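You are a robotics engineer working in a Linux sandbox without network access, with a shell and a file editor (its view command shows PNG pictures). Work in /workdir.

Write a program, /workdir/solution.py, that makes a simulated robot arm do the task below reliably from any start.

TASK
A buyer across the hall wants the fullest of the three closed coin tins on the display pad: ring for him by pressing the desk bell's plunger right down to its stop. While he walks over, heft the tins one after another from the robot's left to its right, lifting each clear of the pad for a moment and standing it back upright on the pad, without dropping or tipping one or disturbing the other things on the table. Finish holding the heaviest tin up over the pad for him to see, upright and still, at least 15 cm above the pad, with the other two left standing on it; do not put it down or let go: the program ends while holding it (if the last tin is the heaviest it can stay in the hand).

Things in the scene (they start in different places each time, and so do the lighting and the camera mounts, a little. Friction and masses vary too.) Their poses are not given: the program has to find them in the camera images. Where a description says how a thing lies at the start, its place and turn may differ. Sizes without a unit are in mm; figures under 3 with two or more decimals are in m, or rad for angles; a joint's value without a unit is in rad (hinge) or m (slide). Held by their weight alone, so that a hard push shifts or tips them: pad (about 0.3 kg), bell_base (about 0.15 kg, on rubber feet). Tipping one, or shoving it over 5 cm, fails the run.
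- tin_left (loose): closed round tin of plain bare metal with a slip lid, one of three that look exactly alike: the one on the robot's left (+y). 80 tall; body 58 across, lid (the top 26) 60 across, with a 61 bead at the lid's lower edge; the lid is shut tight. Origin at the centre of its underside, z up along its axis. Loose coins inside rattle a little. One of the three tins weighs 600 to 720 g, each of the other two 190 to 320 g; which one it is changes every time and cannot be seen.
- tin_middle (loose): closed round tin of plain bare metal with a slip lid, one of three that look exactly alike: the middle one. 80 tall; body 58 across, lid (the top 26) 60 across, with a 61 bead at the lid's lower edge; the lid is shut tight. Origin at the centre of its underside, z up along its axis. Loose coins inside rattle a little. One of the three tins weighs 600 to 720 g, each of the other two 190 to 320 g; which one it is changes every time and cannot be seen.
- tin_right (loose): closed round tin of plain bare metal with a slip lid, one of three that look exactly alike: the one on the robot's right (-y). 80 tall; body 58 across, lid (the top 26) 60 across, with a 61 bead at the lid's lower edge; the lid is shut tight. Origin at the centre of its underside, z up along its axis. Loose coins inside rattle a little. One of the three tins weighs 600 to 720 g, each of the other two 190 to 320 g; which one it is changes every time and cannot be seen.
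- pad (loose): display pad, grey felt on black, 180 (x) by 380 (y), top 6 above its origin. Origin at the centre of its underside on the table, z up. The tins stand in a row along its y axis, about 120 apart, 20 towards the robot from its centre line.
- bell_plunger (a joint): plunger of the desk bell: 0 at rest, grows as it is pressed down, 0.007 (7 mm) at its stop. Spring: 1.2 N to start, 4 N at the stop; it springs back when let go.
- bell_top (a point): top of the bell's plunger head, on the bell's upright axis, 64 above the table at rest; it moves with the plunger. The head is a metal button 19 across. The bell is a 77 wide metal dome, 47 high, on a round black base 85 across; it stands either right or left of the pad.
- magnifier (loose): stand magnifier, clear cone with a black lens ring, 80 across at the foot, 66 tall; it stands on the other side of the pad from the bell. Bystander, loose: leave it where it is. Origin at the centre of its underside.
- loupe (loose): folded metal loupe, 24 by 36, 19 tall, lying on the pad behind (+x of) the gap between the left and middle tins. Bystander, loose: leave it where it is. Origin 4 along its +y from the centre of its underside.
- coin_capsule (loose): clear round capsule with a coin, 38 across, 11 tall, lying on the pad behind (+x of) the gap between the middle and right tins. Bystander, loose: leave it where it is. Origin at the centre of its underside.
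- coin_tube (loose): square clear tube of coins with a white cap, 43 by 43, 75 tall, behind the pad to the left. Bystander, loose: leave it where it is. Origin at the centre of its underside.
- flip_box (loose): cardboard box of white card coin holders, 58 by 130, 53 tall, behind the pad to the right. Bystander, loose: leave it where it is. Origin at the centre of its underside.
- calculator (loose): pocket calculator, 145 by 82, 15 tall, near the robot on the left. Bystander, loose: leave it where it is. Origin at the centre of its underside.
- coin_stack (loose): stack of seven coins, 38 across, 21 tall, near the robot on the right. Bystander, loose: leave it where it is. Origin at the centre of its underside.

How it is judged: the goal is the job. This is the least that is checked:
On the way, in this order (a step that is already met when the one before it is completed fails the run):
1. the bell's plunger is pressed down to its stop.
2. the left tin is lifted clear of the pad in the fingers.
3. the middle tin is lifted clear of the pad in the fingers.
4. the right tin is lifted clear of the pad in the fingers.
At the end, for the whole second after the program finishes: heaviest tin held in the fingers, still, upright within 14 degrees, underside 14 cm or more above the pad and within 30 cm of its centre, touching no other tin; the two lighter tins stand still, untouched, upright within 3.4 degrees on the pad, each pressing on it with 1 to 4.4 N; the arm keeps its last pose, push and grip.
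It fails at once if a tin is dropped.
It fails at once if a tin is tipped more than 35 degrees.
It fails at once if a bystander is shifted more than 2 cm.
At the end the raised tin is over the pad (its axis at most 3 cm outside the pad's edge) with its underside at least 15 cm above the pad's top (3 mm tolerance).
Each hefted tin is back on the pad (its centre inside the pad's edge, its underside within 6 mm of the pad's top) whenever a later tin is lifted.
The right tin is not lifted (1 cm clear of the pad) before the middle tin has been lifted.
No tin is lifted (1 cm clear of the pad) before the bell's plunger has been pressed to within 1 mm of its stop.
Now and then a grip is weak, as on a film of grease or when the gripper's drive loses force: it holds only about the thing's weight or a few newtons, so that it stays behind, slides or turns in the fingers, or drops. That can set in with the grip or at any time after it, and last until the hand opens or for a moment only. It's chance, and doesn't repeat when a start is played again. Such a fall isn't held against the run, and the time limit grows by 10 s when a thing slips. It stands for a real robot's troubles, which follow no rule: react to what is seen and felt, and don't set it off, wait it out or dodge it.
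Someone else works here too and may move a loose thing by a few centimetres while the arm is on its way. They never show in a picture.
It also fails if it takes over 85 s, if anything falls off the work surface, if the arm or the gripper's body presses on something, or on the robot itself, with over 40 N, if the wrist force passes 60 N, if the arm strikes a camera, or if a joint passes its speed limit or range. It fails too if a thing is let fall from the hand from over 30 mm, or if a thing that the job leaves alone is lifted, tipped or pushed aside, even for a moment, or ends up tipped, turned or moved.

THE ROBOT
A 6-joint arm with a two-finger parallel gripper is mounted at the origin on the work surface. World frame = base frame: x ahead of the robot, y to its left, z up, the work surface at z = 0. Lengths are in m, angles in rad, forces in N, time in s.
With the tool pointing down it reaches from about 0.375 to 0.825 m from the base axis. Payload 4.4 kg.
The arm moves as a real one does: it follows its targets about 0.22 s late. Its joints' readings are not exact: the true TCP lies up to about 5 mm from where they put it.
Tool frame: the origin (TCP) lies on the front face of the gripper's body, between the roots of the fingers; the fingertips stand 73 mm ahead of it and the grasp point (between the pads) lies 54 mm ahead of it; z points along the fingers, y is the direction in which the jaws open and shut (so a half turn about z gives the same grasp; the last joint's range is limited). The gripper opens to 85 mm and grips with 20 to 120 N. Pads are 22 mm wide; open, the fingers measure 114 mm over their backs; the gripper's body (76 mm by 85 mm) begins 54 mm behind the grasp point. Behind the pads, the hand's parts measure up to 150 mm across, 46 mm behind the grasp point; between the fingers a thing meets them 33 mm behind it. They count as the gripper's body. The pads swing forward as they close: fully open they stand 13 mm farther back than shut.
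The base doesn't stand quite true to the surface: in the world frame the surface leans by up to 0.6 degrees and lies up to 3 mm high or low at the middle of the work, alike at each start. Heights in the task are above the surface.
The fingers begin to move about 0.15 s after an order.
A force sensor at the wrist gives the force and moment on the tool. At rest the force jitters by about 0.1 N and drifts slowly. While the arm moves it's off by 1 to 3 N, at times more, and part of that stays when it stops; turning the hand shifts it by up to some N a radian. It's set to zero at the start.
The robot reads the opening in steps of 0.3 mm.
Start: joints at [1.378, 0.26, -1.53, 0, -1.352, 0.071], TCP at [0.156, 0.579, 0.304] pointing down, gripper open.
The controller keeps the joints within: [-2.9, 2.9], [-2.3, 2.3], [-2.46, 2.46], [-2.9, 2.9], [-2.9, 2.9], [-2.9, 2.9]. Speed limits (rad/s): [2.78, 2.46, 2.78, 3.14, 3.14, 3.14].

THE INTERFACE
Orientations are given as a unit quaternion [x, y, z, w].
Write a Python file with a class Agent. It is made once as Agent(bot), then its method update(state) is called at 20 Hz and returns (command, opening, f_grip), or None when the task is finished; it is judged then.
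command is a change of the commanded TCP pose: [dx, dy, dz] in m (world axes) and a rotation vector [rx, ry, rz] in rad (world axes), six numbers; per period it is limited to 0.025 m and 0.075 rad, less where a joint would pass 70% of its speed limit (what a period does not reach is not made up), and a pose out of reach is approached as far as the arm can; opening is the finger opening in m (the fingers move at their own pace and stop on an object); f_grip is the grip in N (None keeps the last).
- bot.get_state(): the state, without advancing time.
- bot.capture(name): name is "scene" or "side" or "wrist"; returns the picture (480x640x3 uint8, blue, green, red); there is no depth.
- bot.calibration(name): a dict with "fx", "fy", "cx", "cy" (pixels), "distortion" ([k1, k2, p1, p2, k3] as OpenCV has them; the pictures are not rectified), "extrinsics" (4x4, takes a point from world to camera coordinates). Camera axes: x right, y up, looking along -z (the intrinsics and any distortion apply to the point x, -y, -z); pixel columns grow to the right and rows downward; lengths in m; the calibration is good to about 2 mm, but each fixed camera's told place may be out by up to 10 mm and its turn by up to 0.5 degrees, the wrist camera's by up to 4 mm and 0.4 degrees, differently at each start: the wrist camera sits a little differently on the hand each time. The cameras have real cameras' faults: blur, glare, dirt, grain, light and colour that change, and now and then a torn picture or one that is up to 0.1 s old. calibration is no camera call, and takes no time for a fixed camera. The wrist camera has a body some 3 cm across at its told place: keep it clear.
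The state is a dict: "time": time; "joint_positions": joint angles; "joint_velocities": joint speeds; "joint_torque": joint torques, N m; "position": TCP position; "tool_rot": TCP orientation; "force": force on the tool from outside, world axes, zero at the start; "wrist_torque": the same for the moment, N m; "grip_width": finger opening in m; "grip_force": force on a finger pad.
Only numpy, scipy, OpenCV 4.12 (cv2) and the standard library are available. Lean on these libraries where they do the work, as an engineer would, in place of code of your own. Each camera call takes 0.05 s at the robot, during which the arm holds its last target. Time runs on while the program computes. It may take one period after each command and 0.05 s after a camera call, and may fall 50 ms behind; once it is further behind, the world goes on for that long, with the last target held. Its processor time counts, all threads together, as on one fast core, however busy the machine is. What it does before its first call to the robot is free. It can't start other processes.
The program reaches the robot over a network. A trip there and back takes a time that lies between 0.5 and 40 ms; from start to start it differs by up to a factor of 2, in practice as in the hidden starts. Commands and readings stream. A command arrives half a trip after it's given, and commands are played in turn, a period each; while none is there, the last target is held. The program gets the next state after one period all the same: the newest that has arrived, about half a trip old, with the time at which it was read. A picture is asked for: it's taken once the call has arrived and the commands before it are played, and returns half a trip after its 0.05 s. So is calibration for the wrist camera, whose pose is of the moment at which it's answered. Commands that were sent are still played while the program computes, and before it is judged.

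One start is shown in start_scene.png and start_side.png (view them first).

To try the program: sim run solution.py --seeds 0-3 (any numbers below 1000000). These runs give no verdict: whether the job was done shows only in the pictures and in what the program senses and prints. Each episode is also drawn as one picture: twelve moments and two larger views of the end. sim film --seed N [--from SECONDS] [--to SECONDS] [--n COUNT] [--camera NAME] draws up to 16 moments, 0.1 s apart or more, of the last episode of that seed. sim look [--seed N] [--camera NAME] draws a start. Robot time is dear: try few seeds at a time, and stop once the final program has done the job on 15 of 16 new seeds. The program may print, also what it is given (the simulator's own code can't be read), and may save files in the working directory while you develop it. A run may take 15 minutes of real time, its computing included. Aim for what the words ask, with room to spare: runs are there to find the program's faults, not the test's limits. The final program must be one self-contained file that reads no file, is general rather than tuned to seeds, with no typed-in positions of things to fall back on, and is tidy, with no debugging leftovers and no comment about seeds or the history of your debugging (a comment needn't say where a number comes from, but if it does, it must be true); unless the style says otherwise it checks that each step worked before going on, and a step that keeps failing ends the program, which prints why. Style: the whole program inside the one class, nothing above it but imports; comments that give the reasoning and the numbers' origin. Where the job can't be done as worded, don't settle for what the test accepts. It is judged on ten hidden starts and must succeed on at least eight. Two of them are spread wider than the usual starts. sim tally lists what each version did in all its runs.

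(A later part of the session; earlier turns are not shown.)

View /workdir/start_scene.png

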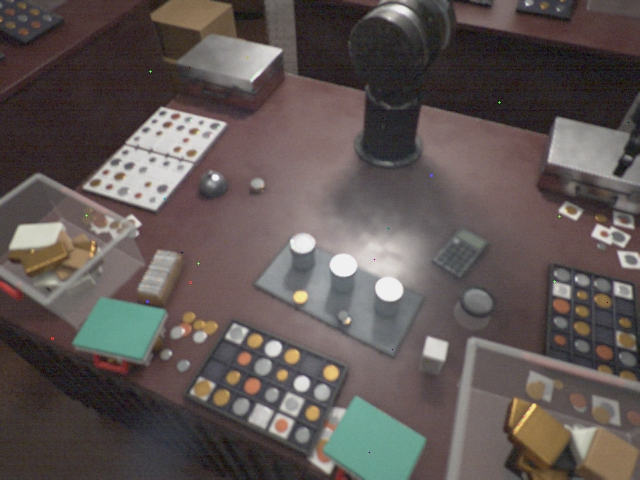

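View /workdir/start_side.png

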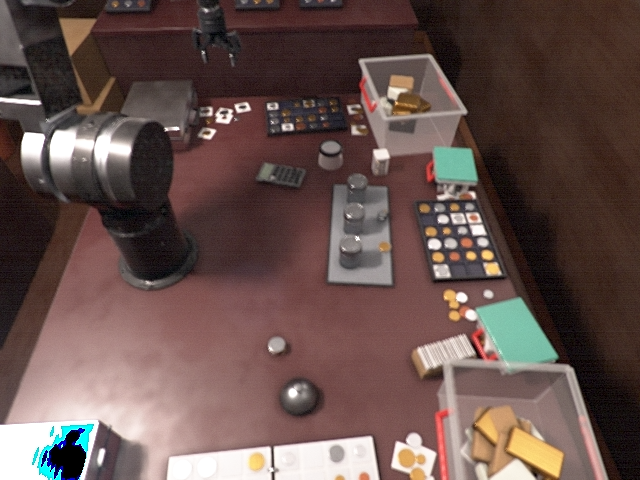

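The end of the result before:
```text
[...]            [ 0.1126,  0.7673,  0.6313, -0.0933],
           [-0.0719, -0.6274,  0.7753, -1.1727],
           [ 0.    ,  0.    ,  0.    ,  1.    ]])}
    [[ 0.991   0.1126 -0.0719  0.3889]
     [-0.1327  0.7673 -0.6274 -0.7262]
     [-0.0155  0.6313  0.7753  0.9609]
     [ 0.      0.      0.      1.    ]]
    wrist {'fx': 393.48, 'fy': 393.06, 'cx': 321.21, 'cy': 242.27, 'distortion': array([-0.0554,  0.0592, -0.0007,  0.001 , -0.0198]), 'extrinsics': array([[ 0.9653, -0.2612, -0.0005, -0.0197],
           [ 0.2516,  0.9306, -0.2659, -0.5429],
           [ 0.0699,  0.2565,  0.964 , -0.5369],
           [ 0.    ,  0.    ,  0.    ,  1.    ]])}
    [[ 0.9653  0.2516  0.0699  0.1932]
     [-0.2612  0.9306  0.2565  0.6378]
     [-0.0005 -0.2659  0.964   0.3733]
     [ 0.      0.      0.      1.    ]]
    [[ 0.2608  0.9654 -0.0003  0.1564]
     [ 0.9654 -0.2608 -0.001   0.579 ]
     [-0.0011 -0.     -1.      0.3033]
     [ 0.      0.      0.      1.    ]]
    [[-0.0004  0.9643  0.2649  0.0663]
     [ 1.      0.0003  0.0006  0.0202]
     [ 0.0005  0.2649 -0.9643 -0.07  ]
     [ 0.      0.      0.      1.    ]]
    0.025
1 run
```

```bash
cd /workdir; cat > probe1.py <<'E'
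import numpy as np, cv2, pickle, time
from scipy.spatial.transform import Rotation as R
np.set_printoptions(precision=4,suppress=True)
class Agent:
    def __init__(s,bot):
        s.bot=bot; s.st=bot.get_state(); s.p=np.array(s.st['position']); s.r=R.from_quat(s.st['tool_rot'])
        s.g=s.run(); s.shots=[]; s.log=[]; s.op=0.085
    def update(s,st):
        s.st=st; s.log.append((st,s.p.copy()))
        c=next(s.g,None)
        return None if c is None else (c,s.op,40)
    def move(s,p,yaw,T):
        r1=R.from_euler('z',yaw)*R.from_euler('x',np.pi)
        dp=np.array(p)-s.p; dr=(r1*s.r.inv()).as_rotvec(); n=int(T*20)
        u=np.linspace(0,1,n+1); u=u*u*(3-2*u)
        for d in np.diff(u):
            s.p=s.p+dp*d
            yield np.r_[dp*d,dr*d]
        s.r=r1
        for i in range(12): yield np.zeros(6)
        print(s.st['time'],p,s.st['position'],(R.from_quat(s.st['tool_rot'])*r1.inv()).as_rotvec(),s.st['joint_positions'],s.st['force'])
    def shot(s,n,k=1):
        for i in range(k):
            s.shots.append((n,s.bot.capture(n),s.bot.calibration(n),s.bot.get_state()))
    def run(s):
        s.shot('scene',3); s.shot('side',3)
        yield from s.move([0.5,0.28,0.42],0,2.0); s.shot('wrist',2)
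        yield from s.move([0.55,0.0,0.42],0,1.2); s.shot('wrist',2)
        yield from s.move([0.5,-0.28,0.42],0,1.2); s.shot('wrist',2)
        yield from s.move([0.5,-0.33,0.24],0,1.0); s.shot('wrist',1)
        yield from s.move([0.55,0,0.24],0,1.4); s.shot('wrist',1)
        yield from s.move([0.5,0.33,0.24],0,1.4); s.shot('wrist',1)
        pickle.dump((s.shots,s.log),open('/workdir/data/p1_%d.pkl'%time.time_ns(),'wb'))
E
sim run probe1.py --seeds 0-5; ls data
```

```text
seed 0: ran (14.84 s)
  peaks (forces smoothed over 0.04 s; joint_speed as a share of its limit): {'wrist_N': 1.21, 'joint_speed': 0.23}
  printed:
    3.125 [0.5, 0.28, 0.42] [0.4992 0.2809 0.4206] [ 0.0006 -0.0008  0.0017] [ 0.5871  0.1515 -1.4259  0.0001 -1.5632  0.5855] [ 0.7063 -0.3174 -0.3987]
    5.1917 [0.55, 0.0, 0.42] [0.5495 0.0015 0.4201] [0.     0.0008 0.0015] [ 0.0804  0.0904 -1.4933  0.0001 -1.5587  0.079 ] [ 0.1051 -0.7847 -0.0803]
    7.2583 [0.5, -0.28, 0.42] [ 0.5005 -0.2787  0.4214] [-0.0014 -0.0031  0.0017] [-0.4335  0.15   -1.4261  0.0001 -1.5622 -0.4351] [ 0.383  -0.2096 -0.2536]
    9.1167 [0.5, -0.33, 0.24] [ 0.5003 -0.3297  0.2413] [-0.0006 -0.0013  0.0005] [-0.5114  0.3026 -1.6049  0.0001 -1.2326 -0.5119] [ 0.1204 -0.7465 -0.0916]
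    11.25 [0.55, 0, 0.24] [ 0.5498 -0.0009  0.2395] [ 0.0001 -0.0006 -0.0015] [ 0.0761  0.1802 -1.7538  0.0001 -1.207   0.0777] [ 0.19   -0.5939 -0.3027]
    13.3917 [0.5, 0.33, 0.24] [0.5004 0.3294 0.2416] [ 0.0017 -0.0021 -0.0016] [ 0.6535  0.301  -1.6063  0.0001 -1.2316  0.6552] [ 0.3845 -0.5856  0.0774]
seed 1: ran (14.56 s)
  peaks (forces smoothed over 0.04 s; joint_speed as a share of its limit): {'wrist_N': 1.2, 'joint_speed': 0.23}
  printed:
    3.0667 [0.5, 0.28, 0.42] [0.4992 0.2808 0.4207] [ 0.0007 -0.0009  0.0016] [ 0.587   0.1515 -1.4257  0.0001 -1.5632  0.5855] [-0.6707  0.2225  0.1139]
    5.0833 [0.55, 0.0, 0.42] [0.5495 0.0014 0.4202] [0.     0.0007 0.0015] [ 0.0803  0.0904 -1.4932  0.0001 -1.5587  0.0789] [-0.5596  0.3482  0.0942]
    7.1 [0.5, -0.28, 0.42] [ 0.5005 -0.2788  0.4214] [-0.0014 -0.0031  0.0016] [-0.4337  0.1499 -1.426   0.0001 -1.5623 -0.4352] [-0.298   0.142   0.0097]
    8.9167 [0.5, -0.33, 0.24] [ 0.5003 -0.3298  0.2413] [-0.0007 -0.0013  0.0005] [-0.5114  0.3026 -1.605   0.0001 -1.2325 -0.5119] [-0.7995  0.305   0.0578]
    11.0333 [0.55, 0, 0.24] [ 0.5498 -0.0008  0.2395] [ 0.0001 -0.0006 -0.0015] [ 0.0762  0.1802 -1.7538  0.0001 -1.207   0.0778] [-0.2363  0.2491  0.0786]
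    13.1417 [0.5, 0.33, 0.24] [0.5004 0.3295 0.2417] [ 0.0018 -0.0023 -0.0015] [ 0.6536  0.301  -1.6062  0.0001 -1.2316  0.6552] [-0.3473  0.1997  0.249 ]
seed 2: ran (14.84 s)
  peaks (forces smoothed over 0.04 s; joint_speed as a share of its limit): {'wrist_N': 1.21, 'joint_speed': 0.23}
  printed:
    3.125 [0.5, 0.28, 0.42] [0.4992 0.2809 0.4206] [ 0.0006 -0.0008  0.0017] [ 0.5871  0.1515 -1.4259  0.0001 -1.5632  0.5855] [-0.159  -0.3248 -0.208 ]
    5.1917 [0.55, 0.0, 0.42] [0.5495 0.0015 0.4202] [0.     0.0008 0.0015] [ 0.0804  0.0904 -1.4933  0.0001 -1.5587  0.079 ] [-0.0053 -0.2178 -0.1734]
    7.2583 [0.5, -0.28, 0.42] [ 0.5005 -0.2787  0.4214] [-0.0014 -0.0031  0.0017] [-0.4335  0.15   -1.4261  0.0001 -1.5622 -0.4351] [-0.4588 -0.2586  0.1172]
    9.1167 [0.5, -0.33, 0.24] [ 0.5004 -0.3297  0.2413] [-0.0007 -0.0013  0.0005] [-0.5114  0.3026 -1.6049  0.0001 -1.2326 -0.5119] [ 0.0101 -0.0586  0.232 ]
    11.25 [0.55, 0, 0.24] [ 0.5498 -0.0009  0.2395] [ 0.0001 -0.0006 -0.0015] [ 0.0761  0.1802 -1.7538  0.0001 -1.207   0.0777] [-0.3552 -0.1587  0.0115]
    13.3917 [0.5, 0.33, 0.24] [0.5004 0.3294 0.2416] [ 0.0017 -0.0021 -0.0016] [ 0.6535  0.301  -1.6063  0.0001 -1.2316  0.6552] [-0.0482 -0.3403 -0.0491]
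seed 3: ran (14.84 s)
  peaks (forces smoothed over 0.04 s; joint_speed as a share of its limit): {'wrist_N': 1.21, 'joint_speed': 0.23}
  printed:
    3.125 [0.5, 0.28, 0.42] [0.4992 0.2809 0.4206] [ 0.0006 -0.0008  0.0017] [ 0.5871  0.1515 -1.4259  0.0001 -1.5632  0.5855] [-0.1336 -0.2085 -0.398 ]
    5.1917 [0.55, 0.0, 0.42] [0.5495 0.0015 0.4202] [0.     0.0008 0.0015] [ 0.0804  0.0904 -1.4933  0.0001 -1.5587  0.079 ] [ 0.0718 -0.1567 -0.4718]
    7.2583 [0.5, -0.28, 0.42] [ 0.5005 -0.2787  0.4214] [-0.0014 -0.0031  0.0017] [-0.4335  0.15   -1.4261  0.0001 -1.5622 -0.4351] [ 0.1081 -0.4772 -0.4621]
    9.1167 [0.5, -0.33, 0.24] [ 0.5004 -0.3297  0.2413] [-0.0007 -0.0013  0.0005] [-0.5114  0.3026 -1.6049  0.0001 -1.2326 -0.5119] [ 0.1164 -0.2295 -0.5137]
    11.25 [0.55, 0, 0.24] [ 0.5498 -0.0009  0.2395] [ 0.0001 -0.0006 -0.0015] [ 0.0761  0.1802 -1.7538  0.0001 -1.207   0.0777] [-0.2613 -0.2353 -0.4298]
    13.3917 [0.5, 0.33, 0.24] [0.5004 0.3294 0.2416] [ 0.0017 -0.0021 -0.0016] [ 0.6535  0.301  -1.6063  0.0001 -1.2316  0.6552] [ 0.0059 -0.3364 -0.7178]
seed 4: ran (14.81 s)
  peaks (forces smoothed over 0.04 s; joint_speed as a share of its limit): {'wrist_N': 1.22, 'joint_speed': 0.23}
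  printed:
    3.1167 [0.5, 0.28, 0.42] [0.4992 0.2809 0.4206] [ 0.0006 -0.0008  0.0017] [ 0.5871  0.1515 -1.4259  0.0001 -1.5632  0.5855] [0.0342 0.6351 0.2113]
    5.175 [0.55, 0.0, 0.42] [0.5495 0.0015 0.4202] [0.     0.0008 0.0015] [ 0.0804  0.0904 -1.4933  0.0001 -1.5587  0.079 ] [ 0.2306  0.8851 -0.1812]
    7.2333 [0.5, -0.28, 0.42] [ 0.5005 -0.2787  0.4214] [-0.0014 -0.0031  0.0017] [-0.4335  0.15   -1.4261  0.0001 -1.5622 -0.4351] [0.4541 0.4809 0.0235]
    9.0917 [0.5, -0.33, 0.24] [ 0.5004 -0.3297  0.2413] [-0.0007 -0.0013  0.0005] [-0.5114  0.3027 -1.6049  0.0001 -1.2326 -0.5119] [0.2665 0.2537 0.2124]
    11.225 [0.55, 0, 0.24] [ 0.5498 -0.0009  0.2395] [ 0.0001 -0.0006 -0.0015] [ 0.0761  0.1802 -1.7538  0.0001 -1.207   0.0777] [0.0019 0.476  0.2795]
    13.3583 [0.5, 0.33, 0.24] [0.5004 0.3294 0.2416] [ 0.0017 -0.0021 -0.0016] [ 0.6535  0.301  -1.6063  0.0001 -1.2316  0.6552] [0.0725 0.6836 0.1672]
seed 5: ran (14.84 s)
  peaks (forces smoothed over 0.04 s; joint_speed as a share of its limit): {'wrist_N': 1.22, 'joint_speed': 0.23}
  printed:
    3.125 [0.5, 0.28, 0.42] [0.4992 0.2809 0.4206] [ 0.0006 -0.0008  0.0017] [ 0.5871  0.1515 -1.4259  0.0001 -1.5632  0.5855] [ 0.3559 -0.2762  0.0284]
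    5.1917 [0.55, 0.0, 0.42] [0.5495 0.0015 0.4202] [0.     0.0008 0.0015] [ 0.0804  0.0904 -1.4933  0.0001 -1.5587  0.079 ] [0.4249 0.045  0.2029]
    7.2583 [0.5, -0.28, 0.42] [ 0.5005 -0.2787  0.4214] [-0.0013 -0.0031  0.0017] [-0.4335  0.15   -1.4261  0.0001 -1.5622 -0.4351] [ 0.3304 -0.5463 -0.1692]
    9.1167 [0.5, -0.33, 0.24] [ 0.5004 -0.3297  0.2413] [-0.0007 -0.0013  0.0005] [-0.5114  0.3027 -1.6049  0.0001 -1.2326 -0.5119] [ 0.407  -0.0327  0.2856]
    11.25 [0.55, 0, 0.24] [ 0.5498 -0.0009  0.2395] [ 0.0001 -0.0006 -0.0015] [ 0.0761  0.1802 -1.7538  0.0001 -1.207   0.0777] [ 0.5259 -0.2796 -0.0504]
    13.3917 [0.5, 0.33, 0.24] [0.5004 0.3294 0.2416] [ 0.0017 -0.0021 -0.0016] [ 0.6535  0.301  -1.6063  0.0001 -1.2316  0.6552] [ 0.3655 -0.6158 -0.0583]
seed 0 drawn, picture: /workdir/pics/film_7_0.png
seed 1 drawn, picture: /workdir/pics/film_7_1.png
seed 2 drawn, picture: /workdir/pics/film_7_2.png
seed 3 drawn, picture: /workdir/pics/film_7_3.png
seed 4 drawn, picture: /workdir/pics/film_7_4.png
seed 5 drawn, picture: /workdir/pics/film_7_5.png
6 run
p1_1799213932347502778.pkl
p1_1799213932355379293.pkl
p1_1799213932727568583.pkl
p1_1799213933019406141.pkl
p1_1799213951395706669.pkl
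p1_1799213951782492149.pkl
```

```bash
cd /workdir; python3 -c "
import cv2,numpy as np,pickle,glob
rows=[];r2=[]
for f in sorted(glob.glob('data/p1*')):
    sh,log=pickle.load(open(f,'rb'))
    rows.append(np.hstack([sh[i][1] for i in (6,8,10)]));r2.append(np.hstack([sh[i][1] for i in (14,13,12)]))
cv2.imwrite('m1.png',np.vstack(rows[:3]));cv2.imwrite('m2.png',np.vstack(rows[3:]));cv2.imwrite('m3.png',np.vstack(r2[:3]));cv2.imwrite('m4.png',np.vstack(r2[3:]))
for st,p in log[:75:2]: print(round(st['time'],3),p.round(4),st['position'].round(4))
"
```

View /workdir/m1.png

View /workdir/m2.png

View /workdir/m3.png

View /workdir/m4.png

```text
0.0 [0.1564 0.579  0.3033] [0.1564 0.579  0.3033]
0.625 [0.1589 0.5768 0.3042] [0.1564 0.579  0.3033]
0.725 [0.166  0.5706 0.3066] [0.1564 0.579  0.3033]
0.825 [0.1773 0.5608 0.3104] [0.1573 0.5788 0.3036]
0.925 [0.1921 0.5479 0.3155] [0.1629 0.5767 0.3062]
1.025 [0.2101 0.5323 0.3216] [0.1729 0.5683 0.3095]
1.125 [0.2306 0.5144 0.3285] [0.1862 0.5551 0.3138]
1.225 [0.2532 0.4948 0.3362] [0.2025 0.5403 0.3202]
1.325 [0.2773 0.4738 0.3444] [0.2215 0.5241 0.3278]
1.425 [0.3025 0.4519 0.3529] [0.2427 0.506  0.3354]
1.525 [0.3282 0.4295 0.3617] [0.2656 0.4861 0.3432]
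1.625 [0.3539 0.4072 0.3704] [0.2899 0.4649 0.3515]
1.725 [0.3791 0.3852 0.3789] [0.3146 0.4426 0.3596]
1.825 [0.4032 0.3642 0.3871] [0.3386 0.4185 0.365 ]
1.925 [0.4258 0.3446 0.3948] [0.3626 0.3955 0.3714]
2.025 [0.4463 0.3267 0.4018] [0.3868 0.3744 0.381 ]
2.125 [0.4643 0.3111 0.4079] [0.4098 0.3543 0.392 ]
2.225 [0.4791 0.2982 0.4129] [0.431  0.3356 0.4007]
2.325 [0.4904 0.2884 0.4167] [0.45   0.3188 0.407 ]
2.425 [0.4975 0.2822 0.4192] [0.4663 0.3045 0.4118]
2.525 [0.5  0.28 0.42] [0.4795 0.293  0.4157]
2.625 [0.5  0.28 0.42] [0.4894 0.2859 0.4188]
2.725 [0.5  0.28 0.42] [0.4955 0.2828 0.4201]
2.825 [0.5  0.28 0.42] [0.4978 0.2818 0.4197]
2.925 [0.5  0.28 0.42] [0.4984 0.2813 0.4194]
3.025 [0.5  0.28 0.42] [0.4987 0.2811 0.4199]
3.125 [0.5  0.28 0.42] [0.4992 0.2809 0.4206]
3.492 [0.501  0.2745 0.42  ] [0.4998 0.2804 0.4211]
3.592 [0.5037 0.2593 0.42  ] [0.5001 0.2799 0.4208]
3.692 [0.5078 0.2363 0.42  ] [0.502  0.2765 0.4208]
3.792 [0.513  0.2074 0.42  ] [0.5057 0.2663 0.4204]
3.892 [0.5188 0.1747 0.42  ] [0.5085 0.2468 0.4189]
3.992 [0.525 0.14  0.42 ] [0.512  0.221  0.4192]
4.092 [0.5312 0.1053 0.42  ] [0.5169 0.1912 0.421 ]
4.192 [0.537  0.0726 0.42  ] [0.5226 0.1587 0.4222]
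4.292 [0.5422 0.0438 0.42  ] [0.5285 0.125  0.4225]
4.392 [0.5463 0.0207 0.42  ] [0.5341 0.0921 0.4223]
4.492 [0.549  0.0055 0.42  ] [0.5385 0.0617 0.4223]
```

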